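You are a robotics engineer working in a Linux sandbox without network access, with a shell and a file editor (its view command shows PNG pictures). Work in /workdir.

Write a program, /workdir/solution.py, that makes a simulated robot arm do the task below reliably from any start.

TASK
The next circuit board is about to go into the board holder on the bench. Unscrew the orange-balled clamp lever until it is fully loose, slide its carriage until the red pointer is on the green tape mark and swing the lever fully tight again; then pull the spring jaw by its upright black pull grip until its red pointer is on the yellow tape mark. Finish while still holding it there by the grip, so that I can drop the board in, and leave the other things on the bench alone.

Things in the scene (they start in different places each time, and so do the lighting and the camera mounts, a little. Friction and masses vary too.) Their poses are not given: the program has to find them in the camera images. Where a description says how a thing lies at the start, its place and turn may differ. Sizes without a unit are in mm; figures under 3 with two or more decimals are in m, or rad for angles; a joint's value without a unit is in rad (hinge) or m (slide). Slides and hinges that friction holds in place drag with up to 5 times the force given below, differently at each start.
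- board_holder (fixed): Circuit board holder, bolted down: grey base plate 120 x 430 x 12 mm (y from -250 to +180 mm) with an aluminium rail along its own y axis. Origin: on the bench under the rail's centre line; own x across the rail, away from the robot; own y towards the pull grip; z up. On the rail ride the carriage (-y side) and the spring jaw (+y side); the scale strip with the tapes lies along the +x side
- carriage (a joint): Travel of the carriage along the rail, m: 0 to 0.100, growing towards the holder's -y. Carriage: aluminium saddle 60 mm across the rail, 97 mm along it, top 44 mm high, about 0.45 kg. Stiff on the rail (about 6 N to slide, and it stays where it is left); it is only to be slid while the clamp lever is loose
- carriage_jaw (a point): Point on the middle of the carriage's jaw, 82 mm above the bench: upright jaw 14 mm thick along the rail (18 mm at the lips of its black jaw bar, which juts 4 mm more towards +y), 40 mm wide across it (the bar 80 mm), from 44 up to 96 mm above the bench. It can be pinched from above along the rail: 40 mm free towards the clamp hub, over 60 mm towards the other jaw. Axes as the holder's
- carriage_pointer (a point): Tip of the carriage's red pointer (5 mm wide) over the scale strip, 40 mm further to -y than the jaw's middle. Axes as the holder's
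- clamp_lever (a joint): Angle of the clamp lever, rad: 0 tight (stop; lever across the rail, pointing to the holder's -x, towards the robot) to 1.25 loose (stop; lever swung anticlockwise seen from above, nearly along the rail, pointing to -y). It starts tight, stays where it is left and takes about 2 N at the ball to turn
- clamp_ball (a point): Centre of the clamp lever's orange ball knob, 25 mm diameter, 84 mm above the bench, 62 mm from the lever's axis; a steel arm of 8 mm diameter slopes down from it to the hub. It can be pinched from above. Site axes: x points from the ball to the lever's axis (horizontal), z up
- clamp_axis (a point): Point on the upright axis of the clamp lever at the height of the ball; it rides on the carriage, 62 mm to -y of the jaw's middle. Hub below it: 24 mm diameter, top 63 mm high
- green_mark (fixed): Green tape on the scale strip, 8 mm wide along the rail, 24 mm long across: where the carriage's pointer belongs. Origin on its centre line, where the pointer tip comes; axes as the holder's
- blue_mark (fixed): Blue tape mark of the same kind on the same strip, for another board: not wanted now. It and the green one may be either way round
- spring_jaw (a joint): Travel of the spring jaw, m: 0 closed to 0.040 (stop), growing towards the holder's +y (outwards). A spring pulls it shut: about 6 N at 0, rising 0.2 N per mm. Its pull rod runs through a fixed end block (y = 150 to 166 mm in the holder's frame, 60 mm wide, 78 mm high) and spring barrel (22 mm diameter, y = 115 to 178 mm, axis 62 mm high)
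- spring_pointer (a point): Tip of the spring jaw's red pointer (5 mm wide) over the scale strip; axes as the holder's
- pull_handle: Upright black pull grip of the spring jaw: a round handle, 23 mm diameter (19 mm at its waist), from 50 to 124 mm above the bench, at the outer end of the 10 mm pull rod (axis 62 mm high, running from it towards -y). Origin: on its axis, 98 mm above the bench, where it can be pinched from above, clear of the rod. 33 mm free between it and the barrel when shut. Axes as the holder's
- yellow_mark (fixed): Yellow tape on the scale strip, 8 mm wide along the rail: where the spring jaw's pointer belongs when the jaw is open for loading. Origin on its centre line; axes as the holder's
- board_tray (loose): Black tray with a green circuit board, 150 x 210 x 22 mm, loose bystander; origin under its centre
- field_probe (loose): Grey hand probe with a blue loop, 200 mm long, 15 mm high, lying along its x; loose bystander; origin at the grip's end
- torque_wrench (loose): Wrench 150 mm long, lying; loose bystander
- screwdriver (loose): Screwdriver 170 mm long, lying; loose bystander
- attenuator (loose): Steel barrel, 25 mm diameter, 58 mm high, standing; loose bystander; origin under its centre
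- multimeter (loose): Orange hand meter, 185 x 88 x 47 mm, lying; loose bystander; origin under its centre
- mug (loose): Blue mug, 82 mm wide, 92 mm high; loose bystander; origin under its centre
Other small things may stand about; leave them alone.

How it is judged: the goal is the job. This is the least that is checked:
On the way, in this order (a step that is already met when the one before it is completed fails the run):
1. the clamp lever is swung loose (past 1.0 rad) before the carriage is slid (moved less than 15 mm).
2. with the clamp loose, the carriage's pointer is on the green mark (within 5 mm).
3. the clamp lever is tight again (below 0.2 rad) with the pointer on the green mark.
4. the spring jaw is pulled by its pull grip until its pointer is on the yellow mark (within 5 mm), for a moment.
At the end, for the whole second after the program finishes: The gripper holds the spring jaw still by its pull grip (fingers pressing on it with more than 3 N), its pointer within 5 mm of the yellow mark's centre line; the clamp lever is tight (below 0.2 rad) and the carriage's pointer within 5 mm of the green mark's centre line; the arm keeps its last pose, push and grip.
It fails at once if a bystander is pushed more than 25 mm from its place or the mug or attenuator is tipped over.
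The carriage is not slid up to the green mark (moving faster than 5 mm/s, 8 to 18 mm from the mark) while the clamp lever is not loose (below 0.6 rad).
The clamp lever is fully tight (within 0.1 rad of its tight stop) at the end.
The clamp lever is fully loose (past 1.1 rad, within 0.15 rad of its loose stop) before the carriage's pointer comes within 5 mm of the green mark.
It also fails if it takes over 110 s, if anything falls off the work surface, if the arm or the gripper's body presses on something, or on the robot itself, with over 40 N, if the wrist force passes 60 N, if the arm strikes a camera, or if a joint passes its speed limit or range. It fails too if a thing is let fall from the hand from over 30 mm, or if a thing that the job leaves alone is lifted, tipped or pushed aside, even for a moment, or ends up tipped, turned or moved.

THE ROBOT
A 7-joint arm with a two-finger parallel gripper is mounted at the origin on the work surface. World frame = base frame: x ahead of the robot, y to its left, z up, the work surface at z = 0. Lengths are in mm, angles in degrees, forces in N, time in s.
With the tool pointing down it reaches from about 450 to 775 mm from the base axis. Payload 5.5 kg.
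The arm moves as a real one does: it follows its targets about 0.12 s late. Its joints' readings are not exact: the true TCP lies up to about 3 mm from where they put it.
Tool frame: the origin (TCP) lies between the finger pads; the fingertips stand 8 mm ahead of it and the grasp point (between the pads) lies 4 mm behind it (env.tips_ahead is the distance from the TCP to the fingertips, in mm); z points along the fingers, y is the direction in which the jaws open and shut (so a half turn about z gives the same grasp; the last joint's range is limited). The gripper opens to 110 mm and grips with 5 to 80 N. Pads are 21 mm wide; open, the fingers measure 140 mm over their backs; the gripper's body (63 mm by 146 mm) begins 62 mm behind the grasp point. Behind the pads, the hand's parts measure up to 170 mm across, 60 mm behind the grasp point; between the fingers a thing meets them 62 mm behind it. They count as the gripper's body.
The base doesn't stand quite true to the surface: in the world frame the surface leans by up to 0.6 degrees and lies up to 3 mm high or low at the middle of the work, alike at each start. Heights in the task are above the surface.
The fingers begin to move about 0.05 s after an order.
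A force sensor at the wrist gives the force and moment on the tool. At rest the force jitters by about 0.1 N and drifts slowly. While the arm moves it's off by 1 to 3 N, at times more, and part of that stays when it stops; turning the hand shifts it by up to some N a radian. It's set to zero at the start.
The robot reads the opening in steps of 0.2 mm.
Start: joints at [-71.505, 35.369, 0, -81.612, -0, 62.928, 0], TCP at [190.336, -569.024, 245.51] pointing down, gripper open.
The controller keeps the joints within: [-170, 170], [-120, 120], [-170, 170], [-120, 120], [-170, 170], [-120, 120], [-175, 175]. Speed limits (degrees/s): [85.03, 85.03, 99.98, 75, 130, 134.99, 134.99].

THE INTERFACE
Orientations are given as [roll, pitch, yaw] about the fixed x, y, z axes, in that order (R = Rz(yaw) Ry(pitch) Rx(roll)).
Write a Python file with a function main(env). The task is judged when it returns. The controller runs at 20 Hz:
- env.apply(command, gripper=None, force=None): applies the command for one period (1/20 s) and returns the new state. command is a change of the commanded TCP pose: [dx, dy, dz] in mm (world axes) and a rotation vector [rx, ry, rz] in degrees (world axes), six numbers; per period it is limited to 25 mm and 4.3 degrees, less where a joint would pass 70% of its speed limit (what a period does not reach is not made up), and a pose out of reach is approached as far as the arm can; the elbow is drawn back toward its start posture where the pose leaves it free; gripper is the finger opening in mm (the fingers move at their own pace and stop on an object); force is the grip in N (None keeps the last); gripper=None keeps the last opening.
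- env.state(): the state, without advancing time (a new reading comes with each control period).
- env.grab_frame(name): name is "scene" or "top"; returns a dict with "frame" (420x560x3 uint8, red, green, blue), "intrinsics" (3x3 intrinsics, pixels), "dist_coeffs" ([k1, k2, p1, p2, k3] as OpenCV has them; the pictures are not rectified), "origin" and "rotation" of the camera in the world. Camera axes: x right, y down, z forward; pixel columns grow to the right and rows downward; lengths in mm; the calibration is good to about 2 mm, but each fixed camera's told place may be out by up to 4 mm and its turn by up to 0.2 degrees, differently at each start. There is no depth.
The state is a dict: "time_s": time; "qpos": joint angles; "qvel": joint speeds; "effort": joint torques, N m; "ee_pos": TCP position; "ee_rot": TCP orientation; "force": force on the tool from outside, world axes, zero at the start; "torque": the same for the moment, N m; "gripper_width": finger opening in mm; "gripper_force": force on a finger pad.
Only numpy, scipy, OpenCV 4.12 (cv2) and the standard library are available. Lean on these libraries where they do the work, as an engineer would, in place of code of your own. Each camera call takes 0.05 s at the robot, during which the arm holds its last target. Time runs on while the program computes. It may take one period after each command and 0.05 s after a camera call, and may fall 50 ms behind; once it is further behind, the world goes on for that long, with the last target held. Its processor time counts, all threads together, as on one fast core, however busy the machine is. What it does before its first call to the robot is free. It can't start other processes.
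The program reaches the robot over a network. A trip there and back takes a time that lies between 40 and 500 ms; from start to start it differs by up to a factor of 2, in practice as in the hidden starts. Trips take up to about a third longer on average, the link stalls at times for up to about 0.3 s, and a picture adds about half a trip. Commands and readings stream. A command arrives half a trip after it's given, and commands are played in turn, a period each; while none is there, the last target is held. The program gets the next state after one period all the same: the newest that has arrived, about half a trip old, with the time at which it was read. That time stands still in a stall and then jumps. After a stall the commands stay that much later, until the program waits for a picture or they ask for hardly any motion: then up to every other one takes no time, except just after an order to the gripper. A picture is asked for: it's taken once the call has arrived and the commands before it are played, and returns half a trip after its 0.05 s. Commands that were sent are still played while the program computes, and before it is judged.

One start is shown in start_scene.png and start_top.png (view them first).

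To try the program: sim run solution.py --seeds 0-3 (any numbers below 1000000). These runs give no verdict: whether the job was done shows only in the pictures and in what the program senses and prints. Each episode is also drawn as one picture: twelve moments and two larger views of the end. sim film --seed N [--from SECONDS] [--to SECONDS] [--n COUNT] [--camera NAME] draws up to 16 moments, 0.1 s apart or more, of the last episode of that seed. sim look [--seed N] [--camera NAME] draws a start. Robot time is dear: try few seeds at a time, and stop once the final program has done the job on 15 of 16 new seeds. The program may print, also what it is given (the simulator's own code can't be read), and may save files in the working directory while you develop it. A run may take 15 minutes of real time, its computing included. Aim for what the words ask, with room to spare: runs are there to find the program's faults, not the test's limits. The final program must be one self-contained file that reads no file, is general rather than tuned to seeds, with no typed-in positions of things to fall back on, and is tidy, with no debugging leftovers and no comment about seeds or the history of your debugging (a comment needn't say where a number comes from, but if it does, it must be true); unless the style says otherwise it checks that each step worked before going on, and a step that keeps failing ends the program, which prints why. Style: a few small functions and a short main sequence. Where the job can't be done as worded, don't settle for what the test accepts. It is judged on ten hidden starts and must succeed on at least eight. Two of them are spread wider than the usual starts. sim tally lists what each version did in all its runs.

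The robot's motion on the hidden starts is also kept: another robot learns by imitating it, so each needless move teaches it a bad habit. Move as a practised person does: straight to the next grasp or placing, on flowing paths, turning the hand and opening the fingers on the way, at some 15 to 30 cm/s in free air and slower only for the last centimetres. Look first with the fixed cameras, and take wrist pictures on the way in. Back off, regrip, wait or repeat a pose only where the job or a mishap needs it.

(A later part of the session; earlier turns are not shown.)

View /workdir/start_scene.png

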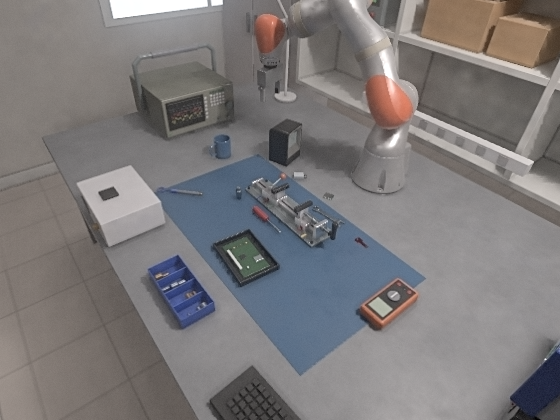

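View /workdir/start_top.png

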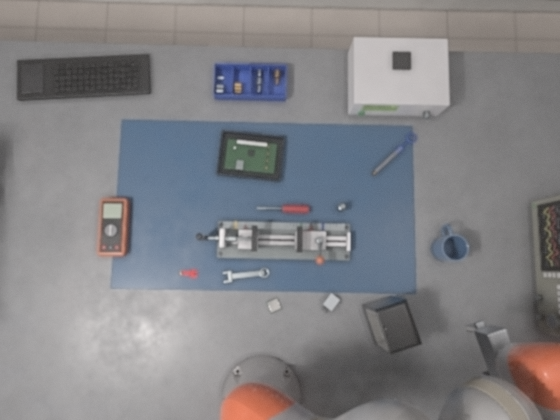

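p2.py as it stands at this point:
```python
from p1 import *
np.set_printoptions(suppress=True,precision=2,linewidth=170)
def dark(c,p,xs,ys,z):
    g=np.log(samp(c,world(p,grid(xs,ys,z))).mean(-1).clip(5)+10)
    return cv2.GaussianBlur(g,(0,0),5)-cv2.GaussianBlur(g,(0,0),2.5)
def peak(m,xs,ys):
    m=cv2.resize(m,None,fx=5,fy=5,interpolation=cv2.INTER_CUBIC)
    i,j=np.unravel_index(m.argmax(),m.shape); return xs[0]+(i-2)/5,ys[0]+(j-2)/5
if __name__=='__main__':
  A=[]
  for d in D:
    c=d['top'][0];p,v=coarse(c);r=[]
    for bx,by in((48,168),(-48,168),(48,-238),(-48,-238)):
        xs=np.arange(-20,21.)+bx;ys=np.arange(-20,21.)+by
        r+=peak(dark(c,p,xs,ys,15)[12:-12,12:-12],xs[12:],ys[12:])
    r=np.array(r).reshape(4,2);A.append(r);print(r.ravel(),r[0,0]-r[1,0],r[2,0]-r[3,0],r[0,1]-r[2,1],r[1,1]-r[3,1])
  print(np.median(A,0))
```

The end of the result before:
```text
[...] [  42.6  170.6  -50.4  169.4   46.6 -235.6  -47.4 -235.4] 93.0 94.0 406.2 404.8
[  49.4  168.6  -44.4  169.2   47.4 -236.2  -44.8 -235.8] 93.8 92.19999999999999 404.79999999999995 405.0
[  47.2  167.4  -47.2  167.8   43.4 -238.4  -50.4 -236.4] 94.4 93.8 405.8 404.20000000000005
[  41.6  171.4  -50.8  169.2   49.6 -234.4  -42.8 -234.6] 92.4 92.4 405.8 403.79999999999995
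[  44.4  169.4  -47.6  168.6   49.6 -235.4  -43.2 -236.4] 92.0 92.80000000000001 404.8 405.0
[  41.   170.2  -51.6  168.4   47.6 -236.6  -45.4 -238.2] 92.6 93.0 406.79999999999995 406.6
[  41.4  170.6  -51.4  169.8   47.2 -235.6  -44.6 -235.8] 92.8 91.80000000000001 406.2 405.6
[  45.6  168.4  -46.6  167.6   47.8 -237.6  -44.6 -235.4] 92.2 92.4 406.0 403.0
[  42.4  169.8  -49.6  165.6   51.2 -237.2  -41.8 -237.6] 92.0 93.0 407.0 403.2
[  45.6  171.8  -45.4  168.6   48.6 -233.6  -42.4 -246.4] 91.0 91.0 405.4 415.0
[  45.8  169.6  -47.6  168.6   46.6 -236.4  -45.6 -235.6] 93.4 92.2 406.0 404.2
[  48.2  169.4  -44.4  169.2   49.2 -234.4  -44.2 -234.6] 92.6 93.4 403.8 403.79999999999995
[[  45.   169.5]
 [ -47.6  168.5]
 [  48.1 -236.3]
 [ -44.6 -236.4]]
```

```bash
cd /workdir; cat > p3.py <<'E'
from p2 import *
BOLTS=np.array([[46.5,167.5,15],[46.5,-237.5,15],[-46.5,167.5,15],[-46.5,-237.5,15]])
def fine(c,p,n,reach,turns):
    s=np.arange(-reach-12,reach+13.)
    best=(-9,)
    for a in turns:
        q=p+[0,0,0,np.radians(a)]
        m=sum(np.minimum(dark(c,q,s+b[0],s+b[1],b[2]),9) for b in BOLTS[:n])[12:-12,12:-12]
        if m.max()>best[0]: best=(m.max(),q,peak(m,s[12:],s[12:]))
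    v,q,(x,y)=best
    return np.r_[world(q,[x,y,0]),q[3]],v/n
def blob(c,p,ctr,r,f):
    s=np.arange(-r,r+1.);G=grid(s+ctr[0],s+ctr[1],ctr[2])
    w=f(samp(c,world(p,G)));w=np.clip(w-.5*w.max(),0,None)
    return (G*w[...,None]).sum((0,1))/w.sum()
orange=lambda im:(im[...,0]-im[...,2])/(im.sum(-1)/3+1)
PS=[]
for d in D:
    c=d['top'][0];p,v=coarse(c);p1,v1=fine(c,p,4,10,np.arange(-2,2.01,.2))
    p2,v2=fine(d['scene'][0],p1,2,22,[0]);PS.append((p1,p2))
    if __name__=='__main__':print(p1[:2],round(np.degrees(p1[3]),1),round(v1,2),round(v2,2),(p2-p1)[:2],blob(c,p1,[-62,-150,84],30,orange),blob(d['scene'][0],p2,[-62,-150,84],35,orange))
if __name__=='__main__':
  def enh(im):
    g=im.mean(-1,keepdims=True);ch=im-g;ch-=np.median(ch,(0,1));return np.clip(g+3*ch,0,255)[:,:,::-1]
  L=[]
  for d,(p1,p2) in zip(D,PS):
    G=grid(np.arange(66,20,-.5),np.r_[np.arange(135,70,-.5),np.arange(-60,-200,-.5)],14)
    L.append(np.hstack([enh(samp(d['top'][0],world(p1,G))),enh(samp(d['scene'][0],world(p2,G)))]))
  cv2.imwrite('a.png',np.vstack([np.hstack(L[i:i+2]) for i in range(0,20,2)]).astype(np.uint8))
E
python3 p3.py
```

View /workdir/a.png

```text
[466.15 112.92] 13.0 0.11 0.29 [11.02 -5.05] [ -60.6  -149.88   84.  ] [ -62.64 -149.1    84.  ]
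[580.23 -41.33] -9.2 0.16 0.32 [-1.1  10.71] [ -60.02 -155.32   84.  ] [ -62.02 -153.96   84.  ]
[474.1 -42.7] -11.2 0.14 0.28 [-8.94 -0.88] [ -60.47 -153.06   84.  ] [ -63.64 -155.96   84.  ]
[ 512.17 -123.84] 3.4 0.14 0.34 [2.13 4.53] [ -60.62 -154.32   84.  ] [ -60.91 -153.97   84.  ]
[521.54  51.61] -5.6 0.16 0.32 [-6.72  5.28] [ -60.89 -156.54   84.  ] [ -63.16 -157.48   84.  ]
[ 632.63 -115.83] -9.8 0.12 0.21 [-3.48 -4.88] [ -60.47 -158.37   84.  ] [ -61.94 -162.59   84.  ]
[553.75  33.1 ] -10.4 0.08 0.39 [4.71 4.63] [ -59.41 -147.62   84.  ] [ -61.69 -145.48   84.  ]
[504.17  34.82] -10.8 0.11 0.33 [8.22 1.49] [ -60.78 -151.21   84.  ] [ -63.47 -153.32   84.  ]
[598.4  -85.32] 8.4 0.16 0.34 [-2.43  5.5 ] [ -60.24 -155.25   84.  ] [ -61.63 -154.19   84.  ]
[578.74 -41.85] -4.2 0.16 0.37 [ 3.45 -4.87] [ -60.74 -151.43   84.  ] [ -63.27 -154.37   84.  ]
[601.83 -14.76] -2.6 0.16 0.31 [13.44 13.8 ] [ -60.45 -146.08   84.  ] [ -60.67 -143.29   84.  ]
[473.81 -28.39] -6.8 0.13 0.26 [4.64 0.05] [ -61.06 -158.14   84.  ] [ -65.51 -157.46   84.  ]
[500.73 -22.02] -9.2 0.13 0.27 [5.69 6.37] [ -60.68 -153.55   84.  ] [ -65.  -155.2   84. ]
[518.44  37.04] 9.0 0.16 0.26 [7.99 4.51] [ -60.75 -153.08   84.  ] [ -64.64 -153.35   84.  ]
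[457.12 -85.62] 10.8 0.14 0.23 [8.18 6.24] [ -61.25 -154.25   84.  ] [ -64.4  -155.02   84.  ]
[544.54  36.79] -9.8 0.1 0.3 [-4.06  2.33] [ -60.83 -150.01   84.  ] [ -62.22 -152.28   84.  ]
[551.45  44.78] 11.2 0.11 0.35 [-5.84  0.68] [ -61.08 -158.2    84.  ] [ -64.32 -158.14   84.  ]
[ 484.71 -100.16] -7.6 0.07 0.25 [3.23 6.03] [ -60.71 -156.2    84.  ] [ -65.78 -157.54   84.  ]
[534.87 -45.41] -1.8 0.13 0.29 [7.48 2.57] [ -60.96 -146.81   84.  ] [ -61.91 -147.32   84.  ]
[561.3   43.31] -1.8 0.14 0.43 [13.15 -1.81] [ -61.08 -153.43   84.  ] [ -62.53 -154.43   84.  ]
```

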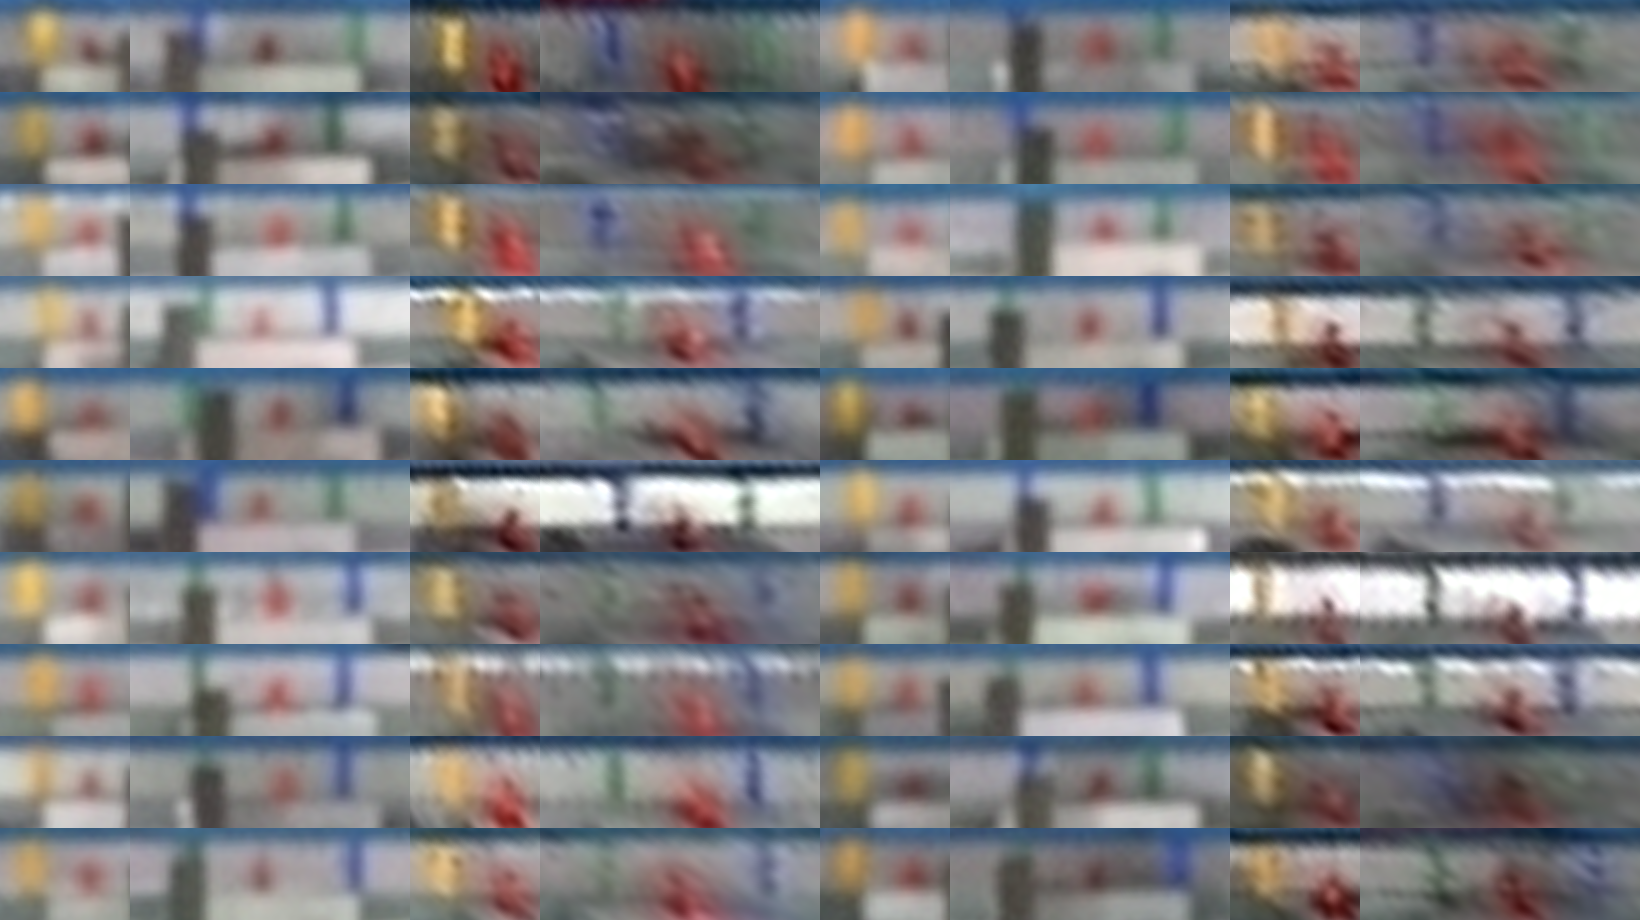

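```bash
cd /workdir; cat > p4.py <<'E'
from p3 import *
def stripe(c,p,xs,ys,z,col):
    im=samp(c,world(p,grid(np.arange(*xs,1.),np.arange(*ys,1.),z)))
    im=im/np.median(im.reshape(-1,3),0)
    im=im-np.median(im,1,keepdims=True)
    prof=ndimage.gaussian_filter1d((im@col).mean(0),1.5)
    k=prof.argmax();y=np.arange(*ys,1.)
    w=np.clip(prof-.5*prof[k],0,None)*(abs(y-y[k])<9)
    rest=prof[abs(y-y[k])>14]
    return np.array([w@y/w.sum(),prof[k]*100,rest.max()*100 if len(rest) else 0])
GR=np.array([-.6,1,-.4]);YE=np.array([.3,.7,-1]);RE=np.array([1,-.7,-.3]);BL=np.array([-.5,-.5,1])
if __name__=='__main__':
 for d,(p1,p2) in zip(D,PS):
    t,s=d['top'][0],d['scene'][0]
    b=blob(t,p1,[-62,-150,84],30,orange)
    g1=stripe(t,p1,(38,57),(-190,-65),13,GR);g2=stripe(s,p2,(38,57),(-190,-65),13,GR)
    y1=stripe(t,p1,(38,57),(90,150),13,YE);y2=stripe(s,p2,(38,57),(90,150),13,YE)
    r1=stripe(t,p1,(32,46),(-190,-65),22,RE);q1=stripe(t,p1,(32,46),(60,125),22,RE)
    r2=stripe(s,p2,(30,44),(-190,-65),22,RE);q2=stripe(s,p2,(30,44),(60,125),22,RE)
    print('G',g1,g2,'%.1f'%(g1-g2)[0],'Y %.1f %.1f'%(y1[0],y2[0]-y1[0]),'P %.1f %.1f %.1f'%(r1[0],r1[0]-b[1],r2[0]-r1[0]),'Q %.1f %.1f'%(q1[0],q2[0]), 'd %.1f'%(g1[0]-r1[0]))
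E
python3 p4.py
```

```text
G [-172.94    4.87    0.72] [-172.92    6.67    2.58] -0.0 Y 113.7 -0.4 P -128.1 21.8 1.6 Q 112.4 91.2 d -44.9
G [-164.84    4.39    0.9 ] [-169.02    3.94    2.76] 4.2 Y 115.3 -2.9 P -132.8 22.5 3.9 Q 114.7 91.1 d -32.1
G [-161.78    3.43    0.86] [-170.8     3.27    2.25] 9.0 Y 118.6 -2.5 P -130.6 22.5 -0.3 Q 88.8 90.7 d -31.2
G [-172.69    6.51    1.64] [-176.84    8.02    4.9 ] 4.2 Y 118.8 -0.7 P -131.7 22.6 2.5 Q 118.7 91.1 d -40.9
G [-166.48    3.76    0.68] [-170.87    4.7     2.78] 4.4 Y 116.5 -1.9 P -133.6 22.9 -0.2 Q 90.2 91.2 d -32.9
G [-166.09    3.23    0.72] [-175.22    3.01    1.79] 9.1 Y 121.3 -1.8 P -136.2 22.2 -1.1 Q 89.6 92.1 d -29.9
G [-97.47   3.01   0.98] [-99.97   3.79   1.87] 2.5 Y 109.9 -3.2 P -125.4 22.2 1.0 Q 90.2 91.1 d 27.9
G [-88.46   2.13   0.87] [-84.43   1.98   1.66] -4.0 Y 111.9 -3.1 P -129.9 21.3 1.8 Q 109.9 91.9 d 41.4
G [-88.19   5.77   1.39] [-87.37   3.67   1.91] -0.8 Y 121.3 -0.6 P -132.9 22.3 4.3 Q 120.0 92.2 d 44.8
G [-82.62   3.64   3.21] [-96.99   4.01   1.44] 14.4 Y 120.8 -0.9 P -129.1 22.3 0.1 Q 119.6 89.7 d 46.5
G [-163.56    4.15    1.65] [-163.49    1.14    0.34] -0.1 Y 120.8 -2.6 P -124.4 21.7 1.3 Q 89.9 91.2 d -39.2
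G [-162.23    3.53    0.78] [-170.03    2.39    1.6 ] 7.8 Y 114.3 -0.8 P -136.5 21.7 1.5 Q 89.2 91.4 d -25.8
G [-91.59   1.94   0.91] [-94.37   2.65   1.1 ] 2.8 Y 120.7 -2.5 P -132.2 21.4 2.0 Q 119.6 89.2 d 40.6
G [-101.26    1.89    1.29] [-179.82    0.76    0.49] 78.6 Y 119.3 -1.0 P -131.7 21.4 2.7 Q 118.7 91.5 d 30.4
G [-91.53   2.29   1.29] [-98.08   3.66   2.41] 6.6 Y 114.0 -2.3 P -132.6 21.6 0.7 Q 89.9 89.2 d 41.1
G [-94.71   1.3    1.14] [-94.93   1.81   0.73] 0.2 Y 119.0 -3.3 P -128.5 21.5 -0.7 Q 89.9 90.7 d 33.8
G [-92.3   1.6   1.4] [-96.79   3.7    1.62] 4.5 Y 115.0 -1.6 P -136.3 21.9 2.3 Q 113.8 91.4 d 44.0
G [-161.15    3.58    0.33] [-161.93    2.51    1.55] 0.8 Y 119.2 -1.2 P -133.6 22.6 4.6 Q 118.7 92.6 d -27.5
G [-92.16   1.43   0.75] [-91.29   2.58   0.84] -0.9 Y 119.5 -1.2 P -125.1 21.8 2.0 Q 89.7 92.1 d 32.9
G [-96.67   2.86   2.67] [-98.08   3.73   1.56] 1.4 Y 119.5 -2.3 P -129.9 23.5 -1.7 Q 88.7 89.0 d 33.3
```

```bash
cd /workdir; cat > base.py <<'E'
import pickle, cv2, numpy as np
from scipy import ndimage
from scipy.spatial.transform import Rotation as R
E
sed -n '/^def world/,/^if __name__/p' p1.py | head -n -1 >> base.py
sed -n '/^def dark/,/^if __name__/p' p2.py | head -n -1 >> base.py
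sed -n '/^BOLTS/,/^orange/p' p3.py >> base.py
cat base.py - > e1.py <<'E'
np.set_printoptions(suppress=True,precision=1,linewidth=170)
def main(env):
    t,s=env.grab_frame('top'),env.grab_frame('scene')
    p,v=coarse(t);p1,_=fine(t,p,4,10,np.arange(-2,2.01,.2));p2,_=fine(s,p1,2,22,[0])
    b=blob(t,p1,[-62,-150,84],30,orange);b[0]=-62
    P=.7*p1+.3*p2
    print(p1,p2,b)
    H=R.from_euler('z',P[3]);st=env.state()
    cur=[st['ee_pos'].copy(),R.from_euler('xyz',st['ee_rot'],degrees=True)]
    def step(q,yaw,g=None,f=None,pr=False):
        pos=world(P,q);rot=R.from_euler('xyz',[np.pi,0,np.pi+P[3]+yaw])
        st=env.apply(np.r_[pos-cur[0],(rot*cur[1].inv()).as_rotvec(degrees=True)],g,f);cur[:]=pos,rot
        if pr:print('%.2f'%st['time_s'],np.array(q),H.inv().apply(st['ee_pos']-P[:3]),'yaw %.1f %.1f'%(np.degrees(yaw),(st['ee_rot'][2]-np.degrees(P[3]))%360-180),'F',H.inv().apply(st['force']),'Mz %.0f'%(1000*st['torque'][2]),'w %.1f %.1f'%(st['gripper_width'],st['gripper_force']))
        return st
    q0=H.inv().apply(cur[0]-P[:3]);y0=np.radians(st['ee_rot'][2])-np.pi-P[3];B=b-[0,0,4]
    for u in np.linspace(0,1,60):
        u=u*u*(3-2*u);A=B+[0,0,160]
        step((1-u)**3*q0+3*u*(1-u)*A+u**3*B,y0*(1-min(1,u*1.2)),55)
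    for i in range(6):step(B,0,pr=True)
    for i in range(20):st=step(B,0,0,5,True)
    off=(st['gripper_width']-25)/2*np.sign(H.inv().apply(st['force'])[1]);print('off',off)
    for i in range(16):step(B+[0,off*min(1,i/6),0],0,pr=True)
    B=B+[0,off,0]
    for i in range(6):step(B,0,0,15,pr=True)
    for d in list(np.linspace(0,2,10))+[2]*6+list(np.linspace(2,0,5))+[0]*5:step(B+[0,d,0],0,pr=True)
    ax=B+[62,0,0];print('swing')
    for a in list(np.linspace(0,1.3,50))+[1.3]*6:step(ax-62*np.array([np.cos(a),np.sin(a),0]),a,pr=True)
    fr=[]
    B=ax-62*np.array([np.cos(1.25),np.sin(1.25),0]);print('slide')
    for k in range(4):
        fr.append((env.grab_frame('top'),env.grab_frame('scene')))
        for i in range(12):step(B-[0,11*(k+min(1,i/6)),0],1.25,pr=i%2)
    fr.append((env.grab_frame('top'),env.grab_frame('scene')))
    ax=ax-[0,44,0];print('back')
    for a in list(np.linspace(1.25,-.05,40))+[-.05]*6:step(ax-62*np.array([np.cos(a),np.sin(a),0]),a,pr=True)
    fr.append((env.grab_frame('top'),env.grab_frame('scene')))
    pickle.dump((p1,p2,fr),open('/workdir/data/e1.pk','wb'))
E
sim run e1.py --seeds 1
```

```text
seed 1: ran (19.73 s, 0.12 s of it while the program computed)
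  peaks (forces smoothed over 0.04 s; joint_speed as a share of its limit): {'wrist_N': 16.99, 'joint_speed': 0.59}
  printed:
    [466.2 112.9   0.    0.2] [477.2 107.9   0.    0.2] [ -62.  -149.9   84. ]
    3.67 [ -62.  -149.9   80. ] [ -62.  -149.9   88.7] yaw 0.0 -0.0 F [ 1.3  3.8 -0.9] Mz -55 w 54.9 0.0
    3.72 [ -62.  -149.9   80. ] [ -62.  -149.9   85.7] yaw 0.0 -0.0 F [ 1.6  3.5 -0.7] Mz -70 w 54.9 0.0
    3.77 [ -62.  -149.9   80. ] [ -62.1 -149.9   83. ] yaw 0.0 0.0 F [ 1.8  3.7 -0.8] Mz -66 w 54.9 0.0
    3.83 [ -62.  -149.9   80. ] [ -62.1 -149.8   81.5] yaw 0.0 0.0 F [ 1.7  3.6 -1. ] Mz -82 w 54.9 0.0
    3.88 [ -62.  -149.9   80. ] [ -62.1 -149.8   80.6] yaw 0.0 0.0 F [ 1.6  3.9 -0.6] Mz -65 w 54.9 0.0
    3.92 [ -62.  -149.9   80. ] [ -62.1 -149.9   80.3] yaw 0.0 0.0 F [ 1.5  3.8 -0.2] Mz -57 w 54.9 0.0
    3.98 [ -62.  -149.9   80. ] [ -62.  -149.9   80.1] yaw 0.0 -0.0 F [1.5 3.6 0. ] Mz -65 w 54.9 0.0
    4.02 [ -62.  -149.9   80. ] [ -62.  -149.8   80. ] yaw 0.0 0.0 F [1.5 3.6 0.1] Mz -71 w 54.9 0.0
    4.08 [ -62.  -149.9   80. ] [ -62.  -149.8   80. ] yaw 0.0 0.0 F [ 1.6  3.5 -0.1] Mz -57 w 54.9 0.0
    4.12 [ -62.  -149.9   80. ] [ -62.  -149.9   80. ] yaw 0.0 0.0 F [ 1.4  3.5 -0.1] Mz -64 w 54.9 0.0
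    4.17 [ -62.  -149.9   80. ] [ -62.  -149.9   80. ] yaw 0.0 -0.0 F [ 1.6  3.5 -0.1] Mz -62 w 50.3 0.0
    4.22 [ -62.  -149.9   80. ] [ -62.  -149.9   80. ] yaw 0.0 0.0 F [ 1.6  3.6 -0. ] Mz -65 w 35.1 0.0
    4.28 [ -62.  -149.9   80. ] [ -62.  -150.3   80. ] yaw 0.0 -0.0 F [ 1.3 -7.1 -0.7] Mz -85 w 32.4 5.0
    4.33 [ -62.  -149.9   80. ] [ -62.  -150.4   80.1] yaw 0.0 -0.0 F [ 1.3 -6.5 -0.9] Mz -92 w 32.2 5.0
    4.38 [ -62.  -149.9   80. ] [ -62.  -150.4   80. ] yaw 0.0 -0.0 F [ 1.5 -6.3 -0.8] Mz -84 w 31.9 5.0
    4.42 [ -62.  -149.9   80. ] [ -62.  -150.4   80.1] yaw 0.0 -0.0 F [ 1.4 -6.5 -0.8] Mz -91 w 31.9 5.0
    4.47 [ -62.  -149.9   80. ] [ -62.  -150.4   80.1] yaw 0.0 -0.0 F [ 1.4 -6.2 -0.9] Mz -88 w 31.9 5.0
    4.53 [ -62.  -149.9   80. ] [ -62.  -150.4   80.1] yaw 0.0 -0.0 F [ 1.5 -6.2 -0.9] Mz -89 w 31.9 5.0
    4.58 [ -62.  -149.9   80. ] [ -62.  -150.4   80.1] yaw 0.0 -0.0 F [ 1.6 -6.4 -0.8] Mz -94 w 31.9 5.0
    4.62 [ -62.  -149.9   80. ] [ -62.  -150.4   80.1] yaw 0.0 -0.0 F [ 1.3 -6.4 -0.9] Mz -88 w 31.9 5.0
    4.67 [ -62.  -149.9   80. ] [ -62.  -150.4   80. ] yaw 0.0 -0.0 F [ 1.2 -6.4 -1. ] Mz -79 w 31.9 5.0
    4.72 [ -62.  -149.9   80. ] [ -62.  -150.4   80.1] yaw 0.0 -0.0 F [ 1.3 -6.2 -1. ] Mz -94 w 31.9 5.0
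    4.77 [ -62.  -149.9   80. ] [ -62.  -150.4   80.1] yaw 0.0 -0.0 F [ 1.4 -6.  -1. ] Mz -86 w 31.9 5.0
    4.83 [ -62.  -149.9   80. ] [ -62.  -150.4   80. ] yaw 0.0 -0.0 F [ 1.4 -6.2 -1. ] Mz -96 w 31.9 5.0
    4.87 [ -62.  -149.9   80. ] [ -62.  -150.4   80.1] yaw 0.0 -0.0 F [ 1.5 -6.4 -1. ] Mz -83 w 31.9 5.0
    4.92 [ -62.  -149.9   80. ] [ -62.  -150.4   80. ] yaw 0.0 -0.0 F [ 1.3 -6.3 -0.9] Mz -94 w 31.9 5.0
    off -3.4719999999999995
    4.97 [ -62.  -149.9   80. ] [ -62.  -150.4   80.1] yaw 0.0 -0.0 F [ 1.2 -6.4 -0.8] Mz -85 w 31.9 5.0
    5.03 [ -62.  -150.5   80. ] [ -62.  -150.4   80.1] yaw 0.0 -0.0 F [ 1.2 -6.3 -0.9] Mz -105 w 31.9 5.0
    5.08 [ -62. -151.   80.] [ -62.  -150.4   80. ] yaw 0.0 -0.0 F [ 1.3 -6.2 -0.9] Mz -93 w 31.9 5.0
    5.12 [ -62.  -151.6   80. ] [ -62.  -150.4   80. ] yaw 0.0 -0.0 F [ 1.4 -6.4 -0.7] Mz -94 w 31.9 5.0
    5.17 [ -62.  -152.2   80. ] [ -62.  -150.4   80. ] yaw 0.0 -0.0 F [ 1.2 -6.2 -0.9] Mz -83 w 31.9 5.0
    5.22 [ -62.  -152.8   80. ] [ -62.  -150.6   80. ] yaw 0.0 -0.0 F [ 1.  -6.  -0.7] Mz -103 w 31.9 5.0
    5.27 [ -62.  -153.3   80. ] [ -62.  -150.8   80. ] yaw 0.0 -0.0 F [ 0.8 -6.  -0.8] Mz -90 w 31.2 5.0
    5.33 [ -62.  -153.3   80. ] [ -62.  -151.4   80. ] yaw 0.0 -0.0 F [ 0.6 -6.4 -0.4] Mz -100 w 30.2 5.0
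    5.38 [ -62.  -153.3   80. ] [ -62.  -151.9   80. ] yaw 0.0 -0.0 F [ 0.8 -6.5 -1.2] Mz -103 w 29.0 5.0
    5.42 [ -62.  -153.3   80. ] [ -62.  -152.4   80. ] yaw 0.0 -0.0 F [ 1.3 -6.5 -1.1] Mz -91 w 28.3 5.0
    5.47 [ -62.  -153.3   80. ] [ -62.  -153.1   80. ] yaw 0.0 -0.0 F [ 1.1 -6.5 -1. ] Mz -85 w 26.9 5.0
    5.53 [ -62.  -153.3   80. ] [ -62.  -153.5   80. ] yaw 0.0 -0.0 F [ 1.5 -6.9 -0.9] Mz -96 w 25.9 5.0
    5.57 [ -62.  -153.3   80. ] [ -62.  -153.7   80. ] yaw 0.0 -0.0 F [ 1.6 -6.4 -0.8] Mz -93 w 25.7 5.0
    5.62 [ -62.  -153.3   80. ] [ -62.  -153.8   80. ] yaw 0.0 -0.0 F [ 1.3 -6.4 -1. ] Mz -93 w 25.4 5.0
    5.67 [ -62.  -153.3   80. ] [ -62.  -153.8   80.1] yaw 0.0 -0.0 F [ 1.1 -6.4 -0.9] Mz -95 w 25.2 5.0
    5.72 [ -62.  -153.3   80. ] [ -62.  -153.9   80. ] yaw 0.0 -0.0 F [ 1.4 -6.5 -1. ] Mz -86 w 25.2 5.0
    5.78 [ -62.  -153.3   80. ] [ -62.  -153.9   80.1] yaw 0.0 -0.0 F [ 1.2 -6.2 -0.9] Mz -84 w 25.2 5.0
    5.83 [ -62.  -153.3   80. ] [ -62.  -153.9   80.1] yaw 0.0 -0.0 F [ 1.5 -6.8 -0.8] Mz -89 w 25.2 5.0
    5.88 [ -62.  -153.3   80. ] [ -62.  -153.9   80.1] yaw 0.0 -0.0 F [ 1.2 -6.6 -0.9] Mz -75 w 25.2 5.0
    5.92 [ -62.  -153.3   80. ] [ -62.  -153.9   80.1] yaw 0.0 -0.0 F [ 1.5 -5.1 -1.1] Mz -87 w 24.2 15.0
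    5.97 [ -62.  -153.3   80. ] [ -62.  -153.9   80.1] yaw 0.0 -0.0 F [ 1.2 -5.7 -0.7] Mz -86 w 24.2 15.0
    6.02 [ -62.  -153.3   80. ] [ -62.  -153.9   80. ] yaw 0.0 -0.0 F [ 1.5 -5.7 -1. ] Mz -82 w 24.2 15.0
    6.08 [ -62.  -153.3   80. ] [ -62.  -153.9   80.1] yaw 0.0 -0.0 F [ 1.2 -5.8 -0.7] Mz -80 w 24.2 15.0
    6.12 [ -62.  -153.1   80. ] [ -62.  -153.9   80.1] yaw 0.0 -0.0 F [ 1.5 -5.8 -0.9] Mz -88 w 24.2 15.0
    6.17 [ -62.  -152.9   80. ] [ -62.  -153.9   80.1] yaw 0.0 -0.0 F [ 1.2 -6.  -0.8] Mz -92 w 24.2 15.0
    6.22 [ -62.  -152.7   80. ] [ -62.  -153.9   80.1] yaw 0.0 -0.0 F [ 1.5 -5.7 -0.7] Mz -79 w 24.2 15.0
    6.28 [ -62.  -152.5   80. ] [ -62.  -153.9   80.1] yaw 0.0 -0.0 F [ 1.3 -5.9 -0.6] Mz -89 w 24.2 15.0
    6.32 [ -62.  -152.2   80. ] [ -62.  -153.9   80.1] yaw 0.0 -0.0 F [ 1.2 -6.6 -1.1] Mz -83 w 24.2 15.0
    6.37 [ -62. -152.   80.] [ -62.  -153.8   80.1] yaw 0.0 -0.0 F [ 1.1 -8.6 -1.1] Mz -90 w 24.2 15.0
    6.42 [ -62.  -151.8   80. ] [ -62.  -153.7   80.1] yaw 0.0 -0.0 F [ 1.2 -8.7 -1.2] Mz -82 w 24.2 15.0
    6.47 [ -62.  -151.6   80. ] [ -62.  -153.5   80.1] yaw 0.0 -0.0 F [ 1.5 -8.5 -1.3] Mz -95 w 24.2 15.0
    6.52 [ -62.  -151.3   80. ] [ -62.  -153.3   80.1] yaw 0.0 -0.0 F [ 1.  -8.6 -1.3] Mz -77 w 24.2 15.0
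    6.58 [ -62.  -151.3   80. ] [ -62.  -153.    80.1] yaw 0.0 -0.0 F [ 1.  -8.2 -1.2] Mz -83 w 24.2 15.0
    6.62 [ -62.  -151.3   80. ] [ -62.  -152.8   80.1] yaw 0.0 -0.0 F [ 1.5 -8.2 -1.4] Mz -100 w 24.2 15.0
    6.67 [ -62.  -151.3   80. ] [ -62.  -152.6   80.1] yaw 0.0 -0.0 F [ 1.2 -8.6 -1.1] Mz -113 w 24.2 15.0
    6.72 [ -62.  -151.3   80. ] [ -62.  -152.3   80.1] yaw 0.0 -0.0 F [ 1.3 -8.8 -1.2] Mz -83 w 24.2 15.0
    6.77 [ -62.  -151.3   80. ] [ -62.  -152.2   80.1] yaw 0.0 -0.0 F [ 1.3 -8.5 -1.3] Mz -97 w 24.2 15.0
    6.83 [ -62.  -151.3   80. ] [ -62.  -152.1   80.1] yaw 0.0 -0.0 F [ 1.3 -8.3 -1.4] Mz -84 w 24.2 15.0
    6.87 [ -62.  -151.3   80. ] [ -62.  -152.    80.1] yaw 0.0 -0.0 F [ 1.6 -8.2 -1.6] Mz -93 w 24.2 15.0
    6.92 [ -62.  -151.8   80. ] [ -62.  -152.    80.1] yaw 0.0 -0.0 F [ 1.5 -8.  -1.6] Mz -84 w 24.2 15.0
    6.97 [ -62.  -152.3   80. ] [ -62.  -152.    80.1] yaw 0.0 -0.0 F [ 1.3 -8.2 -1.4] Mz -94 w 24.2 15.0
    7.02 [ -62.  -152.8   80. ] [ -62.  -152.    80.1] yaw 0.0 -0.0 F [ 1.7 -8.2 -1.3] Mz -99 w 24.2 15.0
    7.08 [ -62.  -153.3   80. ] [ -62.  -152.    80.1] yaw 0.0 -0.0 F [ 1.5 -8.1 -1.3] Mz -89 w 24.2 15.0
    7.12 [ -62.  -153.3   80. ] [ -62.  -152.1   80.1] yaw 0.0 -0.0 F [ 1.2 -6.9 -1.3] Mz -88 w 24.2 15.0
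    7.17 [ -62.  -153.3   80. ] [ -62.  -152.3   80. ] yaw 0.0 -0.0 F [ 1.2 -3.2 -1. ] Mz -82 w 24.2 15.0
    7.22 [ -62.  -153.3   80. ] [ -62.  -152.4   80. ] yaw 0.0 -0.0 F [ 1.5  2.  -0.2] Mz -69 w 24.2 15.0
    7.28 [ -62.  -153.3   80. ] [ -62.1 -152.7   80. ] yaw 0.0 -0.0 F [1.4 7.4 0.4] Mz -61 w 24.2 15.0
    7.33 [ -62.  -153.3   80. ] [ -62.  -152.8   80. ] yaw 0.0 0.0 F [ 1.7 10.3  1.2] Mz -45 w 24.2 15.0
    swing
    7.37 [ -62.  -153.3   80. ] [ -62.  -152.9   80. ] yaw 0.0 0.0 F [ 1.6 10.7  1.4] Mz -28 w 24.2 15.0
    7.42 [ -62. -155.   80.] [ -62.  -152.9   80. ] yaw 1.5 0.0 F [ 1.5 10.8  1.1] Mz -12 w 24.2 15.0
    7.47 [ -61.9 -156.6   80. ] [ -62.  -152.9   80. ] yaw 3.0 0.0 F [ 1.7 10.8  1.4] Mz -7 w 24.2 15.0
    7.52 [ -61.8 -158.3   80. ] [ -62.  -152.9   80. ] yaw 4.6 0.0 F [ 1.5 11.   1.2] Mz -9 w 24.2 15.0
    7.58 [ -61.7 -159.9   80. ] [ -62.  -152.9   80. ] yaw 6.1 0.0 F [ 1.8 11.2  1.2] Mz -22 w 24.2 15.0
    7.62 [ -61.5 -161.5   80. ] [ -62.  -153.2   80. ] yaw 7.6 0.3 F [ 1.  11.7  1.1] Mz -44 w 24.2 15.0
    7.67 [ -61.2 -163.2   80. ] [ -62. -154.   80.] yaw 9.1 1.1 F [ 0.9 10.2  1.7] Mz -55 w 24.2 15.0
    7.72 [ -60.9 -164.8   80. ] [ -62.  -155.4   80. ] yaw 10.6 2.4 F [ 1.1 10.6  2.4] Mz -62 w 24.2 15.0
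    7.78 [ -60.6 -166.4   80. ] [ -61.9 -157.2   80. ] yaw 12.2 4.0 F [ 0.8 10.2  2.8] Mz -76 w 24.2 15.0
    7.83 [ -60.2 -168.    80. ] [ -61.7 -158.8   80. ] yaw 13.7 5.4 F [ 0.5 11.2  3.4] Mz -88 w 24.2 15.0
    7.87 [ -59.8 -169.6   80. ] [ -61.6 -160.2   80. ] yaw 15.2 6.7 F [ 0.3 10.3  2.6] Mz -96 w 24.2 15.0
    7.92 [ -59.4 -171.2   80. ] [ -61.4 -162.1   80. ] yaw 16.7 8.4 F [0.2 9.6 3.3] Mz -113 w 24.2 15.0
    7.97 [ -58.9 -172.8   80. ] [ -61.1 -163.4   80. ] yaw 18.2 9.7 F [1.  9.9 3.2] Mz -142 w 24.2 15.0
    8.03 [ -58.3 -174.3   80. ] [ -60.8 -165.4   80. ] yaw 19.8 11.5 F [ 0.1 10.5  3.5] Mz -144 w 24.2 15.0
    8.07 [ -57.8 -175.9   80. ] [ -60.4 -167.    80. ] yaw 21.3 13.0 F [-0.3  9.9  3.8] Mz -172 w 24.2 15.0
    8.12 [ -57.2 -177.4   80. ] [ -60.1 -168.3   80. ] yaw 22.8 14.3 F [0.1 9.3 3.9] Mz -178 w 24.2 15.0
    8.17 [ -56.5 -178.9   80. ] [ -59.7 -169.9   80. ] yaw 24.3 15.8 F [-0.   8.6  3.8] Mz -206 w 24.2 15.0
    8.22 [ -55.8 -180.4   80. ] [ -59.2 -171.8   80. ] yaw 25.8 17.5 F [-0.7  8.8  4.2] Mz -224 w 24.2 15.0
    8.27 [ -55.1 -181.8   80. ] [ -58.7 -173.1   80. ] yaw 27.4 18.8 F [-0.9  8.4  4.3] Mz -230 w 24.2 15.0
    8.32 [ -54.3 -183.3   80. ] [ -58.1 -174.9   80. ] yaw 28.9 20.6 F [-1.   8.4  4.7] Mz -253 w 24.2 15.0
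    8.38 [ -53.5 -184.7   80. ] [ -57.5 -176.5   80. ] yaw 30.4 22.1 F [-1.1  7.8  5.8] Mz -267 w 24.2 15.0
    8.43 [ -52.6 -186.1   80. ] [ -56.9 -178.    80. ] yaw 31.9 23.6 F [-1.2  7.3  5.2] Mz -289 w 24.2 15.0
    8.47 [ -51.7 -187.5   80. ] [ -56.3 -179.3   80. ] yaw 33.4 24.9 F [-1.3  7.   5.2] Mz -312 w 24.2 15.0
    8.53 [ -50.8 -188.9   80. ] [ -55.5 -181.    80. ] yaw 35.0 26.7 F [-1.9  6.9  5.6] Mz -321 w 24.2 15.0
    8.57 [ -49.9 -190.2   80. ] [ -54.7 -182.5   80. ] yaw 36.5 28.2 F [-1.5  6.4  5.8] Mz -329 w 24.2 15.0
    8.62 [ -48.9 -191.5   80. ] [ -54. -184.   80.] yaw 38.0 29.7 F [-1.7  6.4  6.4] Mz -344 w 24.2 15.0
    8.67 [ -47.8 -192.8   80. ] [ -53.3 -185.2   80.1] yaw 39.5 31.0 F [-2.7  6.1  6.4] Mz -358 w 24.2 15.0
    8.72 [ -46.8 -194.1   80. ] [ -52.4 -186.6   80.1] yaw 41.0 32.5 F [-2.7  5.3  6.6] Mz -373 w 24.2 15.0
    8.78 [ -45.7 -195.3   80. ] [ -51.4 -188.3   80.1] yaw 42.6 34.2 F [-2.7  4.7  7.1] Mz -404 w 24.2 15.0
    8.82 [ -44.5 -196.5   80. ] [ -50.4 -189.6   80.1] yaw 44.1 35.8 F [-3.   3.8  7.6] Mz -405 w 24.2 15.0
    8.88 [ -43.4 -197.6   80. ] [ -49.5 -191.    80.1] yaw 45.6 37.3 F [-3.4  3.8  7.9] Mz -432 w 24.2 15.0
    8.93 [ -42.2 -198.8   80. ] [ -48.4 -192.3   80.1] yaw 47.1 38.8 F [-4.   4.7  7.5] Mz -393 w 24.2 15.0
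    8.97 [ -41.  -199.9   80. ] [ -47.4 -193.6   80.1] yaw 48.6 40.3 F [-4.2  3.7  8. ] Mz -425 w 24.2 15.0
    9.02 [ -39.7 -201.    80. ] [ -46.5 -194.6   80.1] yaw 50.2 41.6 F [-3.9  4.3  7.4] Mz -364 w 24.2 15.0
    9.07 [ -38.4 -202.    80. ] [ -45.4 -195.8   80.1] yaw 51.7 43.1 F [-4.1  3.7  8.6] Mz -390 w 24.2 15.0
    9.12 [ -37.1 -203.    80. ] [ -44.3 -197.1   80.1] yaw 53.2 44.6 F [-4.   4.2  8.5] Mz -354 w 24.2 15.0
    9.18 [ -35.8 -204.    80. ] [ -42.9 -198.4   80.1] yaw 54.7 46.4 F [-4.3  3.3  9.1] Mz -391 w 24.2 15.0
    9.22 [ -34.5 -204.9   80. ] [ -41.9 -199.4   80.1] yaw 56.2 47.7 F [-4.6  2.7  9.7] Mz -399 w 24.2 15.0
    9.28 [ -33.1 -205.8   80. ] [ -40.5 -200.6   80.1] yaw 57.8 49.4 F [-5.3  3.1  9.5] Mz -378 w 24.2 15.0
    9.32 [ -31.7 -206.7   80. ] [ -39.3 -201.7   80.1] yaw 59.3 50.9 F [-5.7  2.1  9.9] Mz -383 w 24.2 15.0
    9.38 [ -30.2 -207.5   80. ] [ -38.  -202.7   80.1] yaw 60.8 52.5 F [-6.4  1.6 10.1] Mz -369 w 24.2 15.0
    9.42 [ -28.8 -208.3   80. ] [ -36.9 -203.6   80.1] yaw 62.3 53.7 F [-6.   2.1 10.1] Mz -360 w 24.2 15.0
    9.47 [ -27.3 -209.    80. ] [ -35.3 -204.7   80.1] yaw 63.8 55.5 F [-6.5  1.8 10.3] Mz -330 w 24.2 15.0
    9.53 [ -25.8 -209.7   80. ] [ -34.  -205.7   80.1] yaw 65.4 57.0 F [-6.9  1.1 10.5] Mz -357 w 24.2 15.0
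    9.57 [ -24.3 -210.4   80. ] [ -32.6 -206.6   80.1] yaw 66.9 58.5 F [-6.5  2.2 11.2] Mz -303 w 24.2 15.0
    9.62 [ -22.8 -211.    80. ] [ -31.2 -207.4   80.1] yaw 68.4 60.1 F [-7.2 -0.2 11.8] Mz -321 w 24.2 15.0
    9.68 [ -21.3 -211.6   80. ] [ -29.8 -208.3   80.1] yaw 69.9 61.6 F [-6.4  0.3 10.7] Mz -285 w 24.2 15.0
    9.72 [ -19.7 -212.1   80. ] [ -28.3 -209.1   80.1] yaw 71.4 63.1 F [-7.3 -1.1 11.4] Mz -318 w 24.2 15.0
    9.77 [ -18.2 -212.6   80. ] [ -27.1 -209.7   80.2] yaw 73.0 64.4 F [-7.4 -1.3 12.3] Mz -318 w 24.2 15.0
    9.82 [ -16.6 -213.1   80. ] [ -25.6 -210.4   80.2] yaw 74.5 65.9 F [-7.4 -1.5 12.4] Mz -290 w 24.2 15.0
    9.88 [ -16.6 -213.1   80. ] [ -23.9 -211.3   80.2] yaw 74.5 67.7 F [-7.8 -2.4 12.5] Mz -316 w 24.2 15.0
    9.92 [ -16.6 -213.1   80. ] [ -22.6 -211.8   80.2] yaw 74.5 68.9 F [-8.3 -1.6 11.7] Mz -258 w 24.2 15.0
    9.97 [ -16.6 -213.1   80. ] [ -20.8 -212.4   80.2] yaw 74.5 70.7 F [-8.2 -2.5 11.9] Mz -282 w 24.2 15.0
    10.02 [ -16.6 -213.1   80. ] [ -19.5 -212.9   80.2] yaw 74.5 72.0 F [-7.8 -2.9 12.1] Mz -270 w 24.2 15.0
    10.07 [ -16.6 -213.1   80. ] [ -18.2 -213.5   80.2] yaw 74.5 73.2 F [-6.9 -3.8 12.1] Mz -248 w 24.2 15.0
    10.12 [ -16.6 -213.1   80. ] [ -17.4 -213.7   80.2] yaw 74.5 73.9 F [-7.6 -4.6 12.4] Mz -255 w 24.2 15.0
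    slide
    10.82 [ -19.5 -214.    80. ] [ -17.  -213.8   80.2] yaw 71.6 74.4 F [-8.6 -2.9 12.3] Mz -244 w 24.2 15.0
    10.92 [ -19.5 -217.7   80. ] [ -17.  -213.8   80.2] yaw 71.6 74.4 F [-7.5 -3.1 12.2] Mz -217 w 24.2 15.0
    11.02 [ -19.5 -221.4   80. ] [ -18.2 -213.7   80.3] yaw 71.6 72.6 F [2.1 3.  4.1] Mz 79 w 24.2 15.0
    11.11 [ -19.5 -223.2   80. ] [ -18.7 -214.7   80.2] yaw 71.6 71.9 F [ 6.  18.6  3.7] Mz 163 w 24.2 15.0
    11.22 [ -19.5 -223.2   80. ] [ -18.8 -218.2   80.2] yaw 71.6 71.7 F [ 5.8 18.   4.7] Mz 218 w 24.2 15.0
    11.31 [ -19.5 -223.2   80. ] [ -18.9 -221.2   80.2] yaw 71.6 71.7 F [ 5.5 17.   5. ] Mz 193 w 24.2 15.0
    12.00 [ -19.5 -225.    80. ] [ -18.9 -222.4   80.2] yaw 71.6 71.7 F [ 5.9 16.8  4.7] Mz 185 w 24.2 15.0
    12.10 [ -19.5 -228.7   80. ] [ -18.9 -222.4   80.2] yaw 71.6 71.7 F [ 5.9 17.4  4.7] Mz 188 w 24.2 15.0
    12.20 [ -19.5 -232.4   80. ] [ -18.9 -222.9   80.2] yaw 71.6 71.7 F [ 5.5 18.8  4.9] Mz 180 w 24.2 15.0
    12.29 [ -19.5 -234.2   80. ] [ -18.9 -225.4   80.2] yaw 71.6 71.7 F [ 5.2 17.9  5.9] Mz 186 w 24.2 15.0
    12.40 [ -19.5 -234.2   80. ] [ -18.9 -229.2   80.2] yaw 71.6 71.7 F [ 5.  17.4  6.3] Mz 179 w 24.2 15.0
    12.49 [ -19.5 -234.2   80. ] [ -18.9 -232.2   80.2] yaw 71.6 71.7 F [ 4.8 16.8  6.6] Mz 183 w 24.2 15.0
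    13.19 [ -19.5 -236.    80. ] [ -18.9 -233.5   80.2] yaw 71.6 71.7 F [ 5.5 17.4  5.9] Mz 188 w 24.2 15.0
    13.29 [ -19.5 -239.7   80. ] [ -18.9 -233.4   80.2] yaw 71.6 71.7 F [ 5.4 17.5  6.1] Mz 192 w 24.2 15.0
    13.39 [ -19.5 -243.4   80. ] [ -18.9 -233.9   80.2] yaw 71.6 71.7 F [ 4.9 18.9  6.1] Mz 176 w 24.2 15.0
    13.49 [ -19.5 -245.2   80. ] [ -19.  -236.7   80.2] yaw 71.6 71.7 F [ 4.3 17.8  6.6] Mz 184 w 24.2 15.0
    13.58 [ -19.5 -245.2   80. ] [ -19.  -239.9   80.2] yaw 71.6 71.7 F [ 3.7 17.7  7.1] Mz 182 w 24.2 15.0
    13.68 [ -19.5 -245.2   80. ] [ -18.9 -243.2   80.2] yaw 71.6 71.7 F [ 4.9 16.6  7.1] Mz 186 w 24.2 15.0
    14.37 [ -19.5 -247.    80. ] [ -18.9 -244.4   80.2] yaw 71.6 71.7 F [ 5.3 17.4  6.6] Mz 177 w 24.2 15.0
    14.47 [ -19.5 -250.7   80. ] [ -18.9 -244.5   80.2] yaw 71.6 71.7 F [ 5.3 17.5  6.7] Mz 182 w 24.2 15.0
    14.57 [ -19.5 -254.4   80. ] [ -18.9 -244.8   80.2] yaw 71.6 71.7 F [ 4.7 19.   7.1] Mz 179 w 24.2 15.0
    14.68 [ -19.5 -256.2   80. ] [ -19.  -247.4   80.2] yaw 71.6 71.7 F [ 4.6 18.   7.4] Mz 177 w 24.2 15.0
    14.78 [ -19.5 -256.2   80. ] [ -19.  -250.9   80.2] yaw 71.6 71.7 F [ 4.4 17.7  7.8] Mz 183 w 24.2 15.0
    14.88 [ -19.5 -256.2   80. ] [ -19.  -254.2   80.2] yaw 71.6 71.7 F [ 4.3 16.6  8.6] Mz 176 w 24.2 15.0
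    back
    15.51 [ -19.5 -256.2   80. ] [ -18.9 -255.5   80.2] yaw 71.6 71.7 F [ 4.8 17.4  8.1] Mz 178 w 24.2 15.0
    15.56 [ -21.5 -255.5   80. ] [ -18.9 -255.5   80.2] yaw 69.7 71.7 F [ 4.7 17.1  8. ] Mz 184 w 24.2 15.0
    15.62 [ -23.4 -254.8   80. ] [ -18.9 -255.5   80.2] yaw 67.8 71.7 F [ 4.9 17.2  8. ] Mz 182 w 24.2 15.0
    15.67 [ -25.3 -253.9   80. ] [ -18.9 -255.4   80.2] yaw 65.9 71.7 F [ 4.8 17.2  8. ] Mz 179 w 24.2 15.0
    15.72 [ -27.2 -253.1   80. ] [ -18.9 -255.5   80.2] yaw 64.0 71.6 F [ 5.6 16.8  7.8] Mz 215 w 24.2 15.0
    15.77 [ -29.  -252.1   80. ] [ -19.5 -255.3   80.2] yaw 62.1 71.1 F [ 6.1 17.   6.9] Mz 252 w 24.2 15.0
    15.81 [ -30.8 -251.1   80. ] [ -20.5 -254.9   80.2] yaw 60.2 70.1 F [ 6.6 16.5  6.3] Mz 219 w 24.2 15.0
    15.86 [ -32.6 -250.1   80. ] [ -22.1 -254.3   80.2] yaw 58.3 68.5 F [ 5.6 16.4  6.6] Mz 220 w 24.2 15.0
    15.92 [ -34.4 -249.    80. ] [ -24.1 -253.5   80.2] yaw 56.3 66.4 F [ 7.3 16.   5.6] Mz 210 w 24.2 15.0
    15.96 [ -36.1 -247.8   80. ] [ -25.7 -252.7   80.2] yaw 54.4 64.9 F [ 6.7 15.8  6. ] Mz 230 w 24.2 15.0
    16.02 [ -37.7 -246.6   80. ] [ -27.8 -251.7   80.2] yaw 52.5 62.7 F [ 7.6 15.4  4.8] Mz 211 w 24.2 15.0
    16.07 [ -39.3 -245.3   80. ] [ -29.6 -250.7   80.2] yaw 50.6 60.8 F [ 7.5 14.2  3.6] Mz 184 w 24.2 15.0
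    16.12 [ -40.9 -243.9   80. ] [ -31.3 -249.7   80.2] yaw 48.7 58.9 F [ 7.7 14.8  3.1] Mz 216 w 24.2 15.0
    16.17 [ -42.4 -242.5   80. ] [ -33.1 -248.7   80.2] yaw 46.8 57.0 F [ 8.7 15.5  3.5] Mz 210 w 24.2 15.0
    16.22 [ -43.9 -241.1   80. ] [ -34.8 -247.5   80.2] yaw 44.9 55.1 F [ 8.3 13.3  2.6] Mz 195 w 24.2 15.0
    16.27 [ -45.4 -239.6   80. ] [ -36.4 -246.3   80.2] yaw 43.0 53.1 F [ 9.5 14.8  2. ] Mz 210 w 24.2 15.0
    16.32 [ -46.7 -238.1   80. ] [ -38.  -245.1   80.2] yaw 41.1 51.2 F [10.1 13.6  2. ] Mz 211 w 24.2 15.0
    16.37 [ -48.1 -236.5   80. ] [ -39.6 -243.8   80.2] yaw 39.2 49.3 F [ 8.9 12.1  1.7] Mz 191 w 24.2 15.0
    16.41 [ -49.4 -234.9   80. ] [ -40.8 -242.8   80.2] yaw 37.2 47.9 F [10.  12.5  0.9] Mz 220 w 24.2 15.0
    16.46 [ -50.6 -233.2   80. ] [ -42.3 -241.5   80.1] yaw 35.3 46.1 F [ 9.8 11.6  0.3] Mz 203 w 24.2 15.0
    16.51 [ -51.7 -231.5   80. ] [ -43.7 -240.1   80.1] yaw 33.4 44.2 F [ 9.2 11.3 -0. ] Mz 227 w 24.2 15.0
    16.57 [ -52.9 -229.8   80. ] [ -45.3 -238.4   80.1] yaw 31.5 42.0 F [ 9.4 10.9 -0.2] Mz 224 w 24.2 15.0
    16.61 [ -53.9 -228.    80. ] [ -46.5 -237.1   80.1] yaw 29.6 40.4 F [9.6 9.2 0.1] Mz 199 w 24.2 15.0
    16.66 [ -54.9 -226.2   80. ] [ -47.8 -235.6   80.1] yaw 27.7 38.5 F [ 9.3  9.6 -0.2] Mz 237 w 24.2 15.0
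    16.72 [ -55.8 -224.3   80. ] [ -49.3 -233.7   80.1] yaw 25.8 36.3 F [ 9.3  9.2 -0.5] Mz 220 w 24.2 15.0
    16.76 [ -56.7 -222.4   80. ] [ -50.3 -232.3   80.1] yaw 23.9 34.7 F [ 9.   8.8 -0.4] Mz 261 w 24.2 15.0
    16.81 [ -57.5 -220.5   80. ] [ -51.5 -230.6   80.1] yaw 22.0 32.8 F [ 8.7  8.2 -0.7] Mz 234 w 24.2 15.0
    16.86 [ -58.2 -218.6   80. ] [ -52.6 -228.9   80.1] yaw 20.1 30.8 F [ 8.7  7.6 -1.3] Mz 259 w 24.2 15.0
    16.91 [ -58.9 -216.7   80. ] [ -53.6 -227.2   80.1] yaw 18.1 28.9 F [ 8.2  6.3 -0.9] Mz 253 w 24.2 15.0
    16.97 [ -59.5 -214.7   80. ] [ -54.8 -225.    80.1] yaw 16.2 26.7 F [6.9 5.8 0.6] Mz 268 w 24.2 15.0
    17.01 [ -60.1 -212.7   80. ] [ -55.6 -223.5   80.1] yaw 14.3 25.1 F [ 7.   5.4 -0.5] Mz 262 w 24.2 15.0
    17.07 [ -60.6 -210.7   80. ] [ -56.6 -221.4   80.1] yaw 12.4 22.9 F [ 5.6  5.7 -0.9] Mz 309 w 24.2 15.0
    17.11 [ -61.  -208.7   80. ] [ -57.3 -219.8   80.1] yaw 10.5 21.3 F [ 5.3  4.5 -0. ] Mz 281 w 24.2 15.0
    17.16 [ -61.3 -206.6   80. ] [ -58.1 -217.9   80.1] yaw 8.6 19.4 F [5.3 5.  0. ] Mz 298 w 24.2 15.0
    17.21 [ -61.6 -204.6   80. ] [ -58.8 -215.9   80.1] yaw 6.7 17.5 F [ 4.   5.1 -0.4] Mz 325 w 24.2 15.0
    17.26 [ -61.8 -202.5   80. ] [ -59.5 -213.9   80.1] yaw 4.8 15.6 F [ 2.7  3.1 -0.1] Mz 319 w 24.2 15.0
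    17.32 [ -61.9 -200.4   80. ] [ -60.1 -211.6   80. ] yaw 2.9 13.3 F [2.7 3.4 0.1] Mz 339 w 24.2 15.0
    17.37 [ -62.  -198.4   80. ] [ -60.6 -209.6   80. ] yaw 1.0 11.4 F [ 1.6  3.3 -0. ] Mz 337 w 24.2 15.0
    17.41 [ -62.  -196.3   80. ] [ -61.  -207.9   80. ] yaw -1.0 9.8 F [1.1 2.8 0.2] Mz 340 w 24.2 15.0
    17.47 [ -61.9 -194.3   80. ] [ -61.4 -205.5   80. ] yaw -2.9 7.6 F [1.6 2.7 0.5] Mz 321 w 24.2 15.0
    17.52 [ -61.9 -194.3   80. ] [ -61.7 -203.5   80. ] yaw -2.9 5.7 F [0.9 3.1 0.4] Mz 308 w 24.2 15.0
    17.57 [ -61.9 -194.3   80. ] [ -61.9 -201.4   80. ] yaw -2.9 3.8 F [-0.3  2.6  0.7] Mz 327 w 24.2 15.0
    17.62 [ -61.9 -194.3   80. ] [ -62.  -199.4   80. ] yaw -2.9 1.9 F [-0.9  2.3  0.4] Mz 288 w 24.2 15.0
    17.66 [ -61.9 -194.3   80. ] [ -62.1 -197.6   80. ] yaw -2.9 0.3 F [-1.8  2.3  1. ] Mz 313 w 24.2 15.0
    17.72 [ -61.9 -194.3   80. ] [ -62.1 -195.7   80. ] yaw -2.9 -1.5 F [-0.7  2.8  1.1] Mz 231 w 24.2 15.0
    17.77 [ -61.9 -194.3   80. ] [ -62.1 -194.8   80. ] yaw -2.9 -2.3 F [-1.4  2.1  1.4] Mz 252 w 24.2 15.0
seed 1 drawn, picture: /workdir/pics/film_21_1.png
1 run
```

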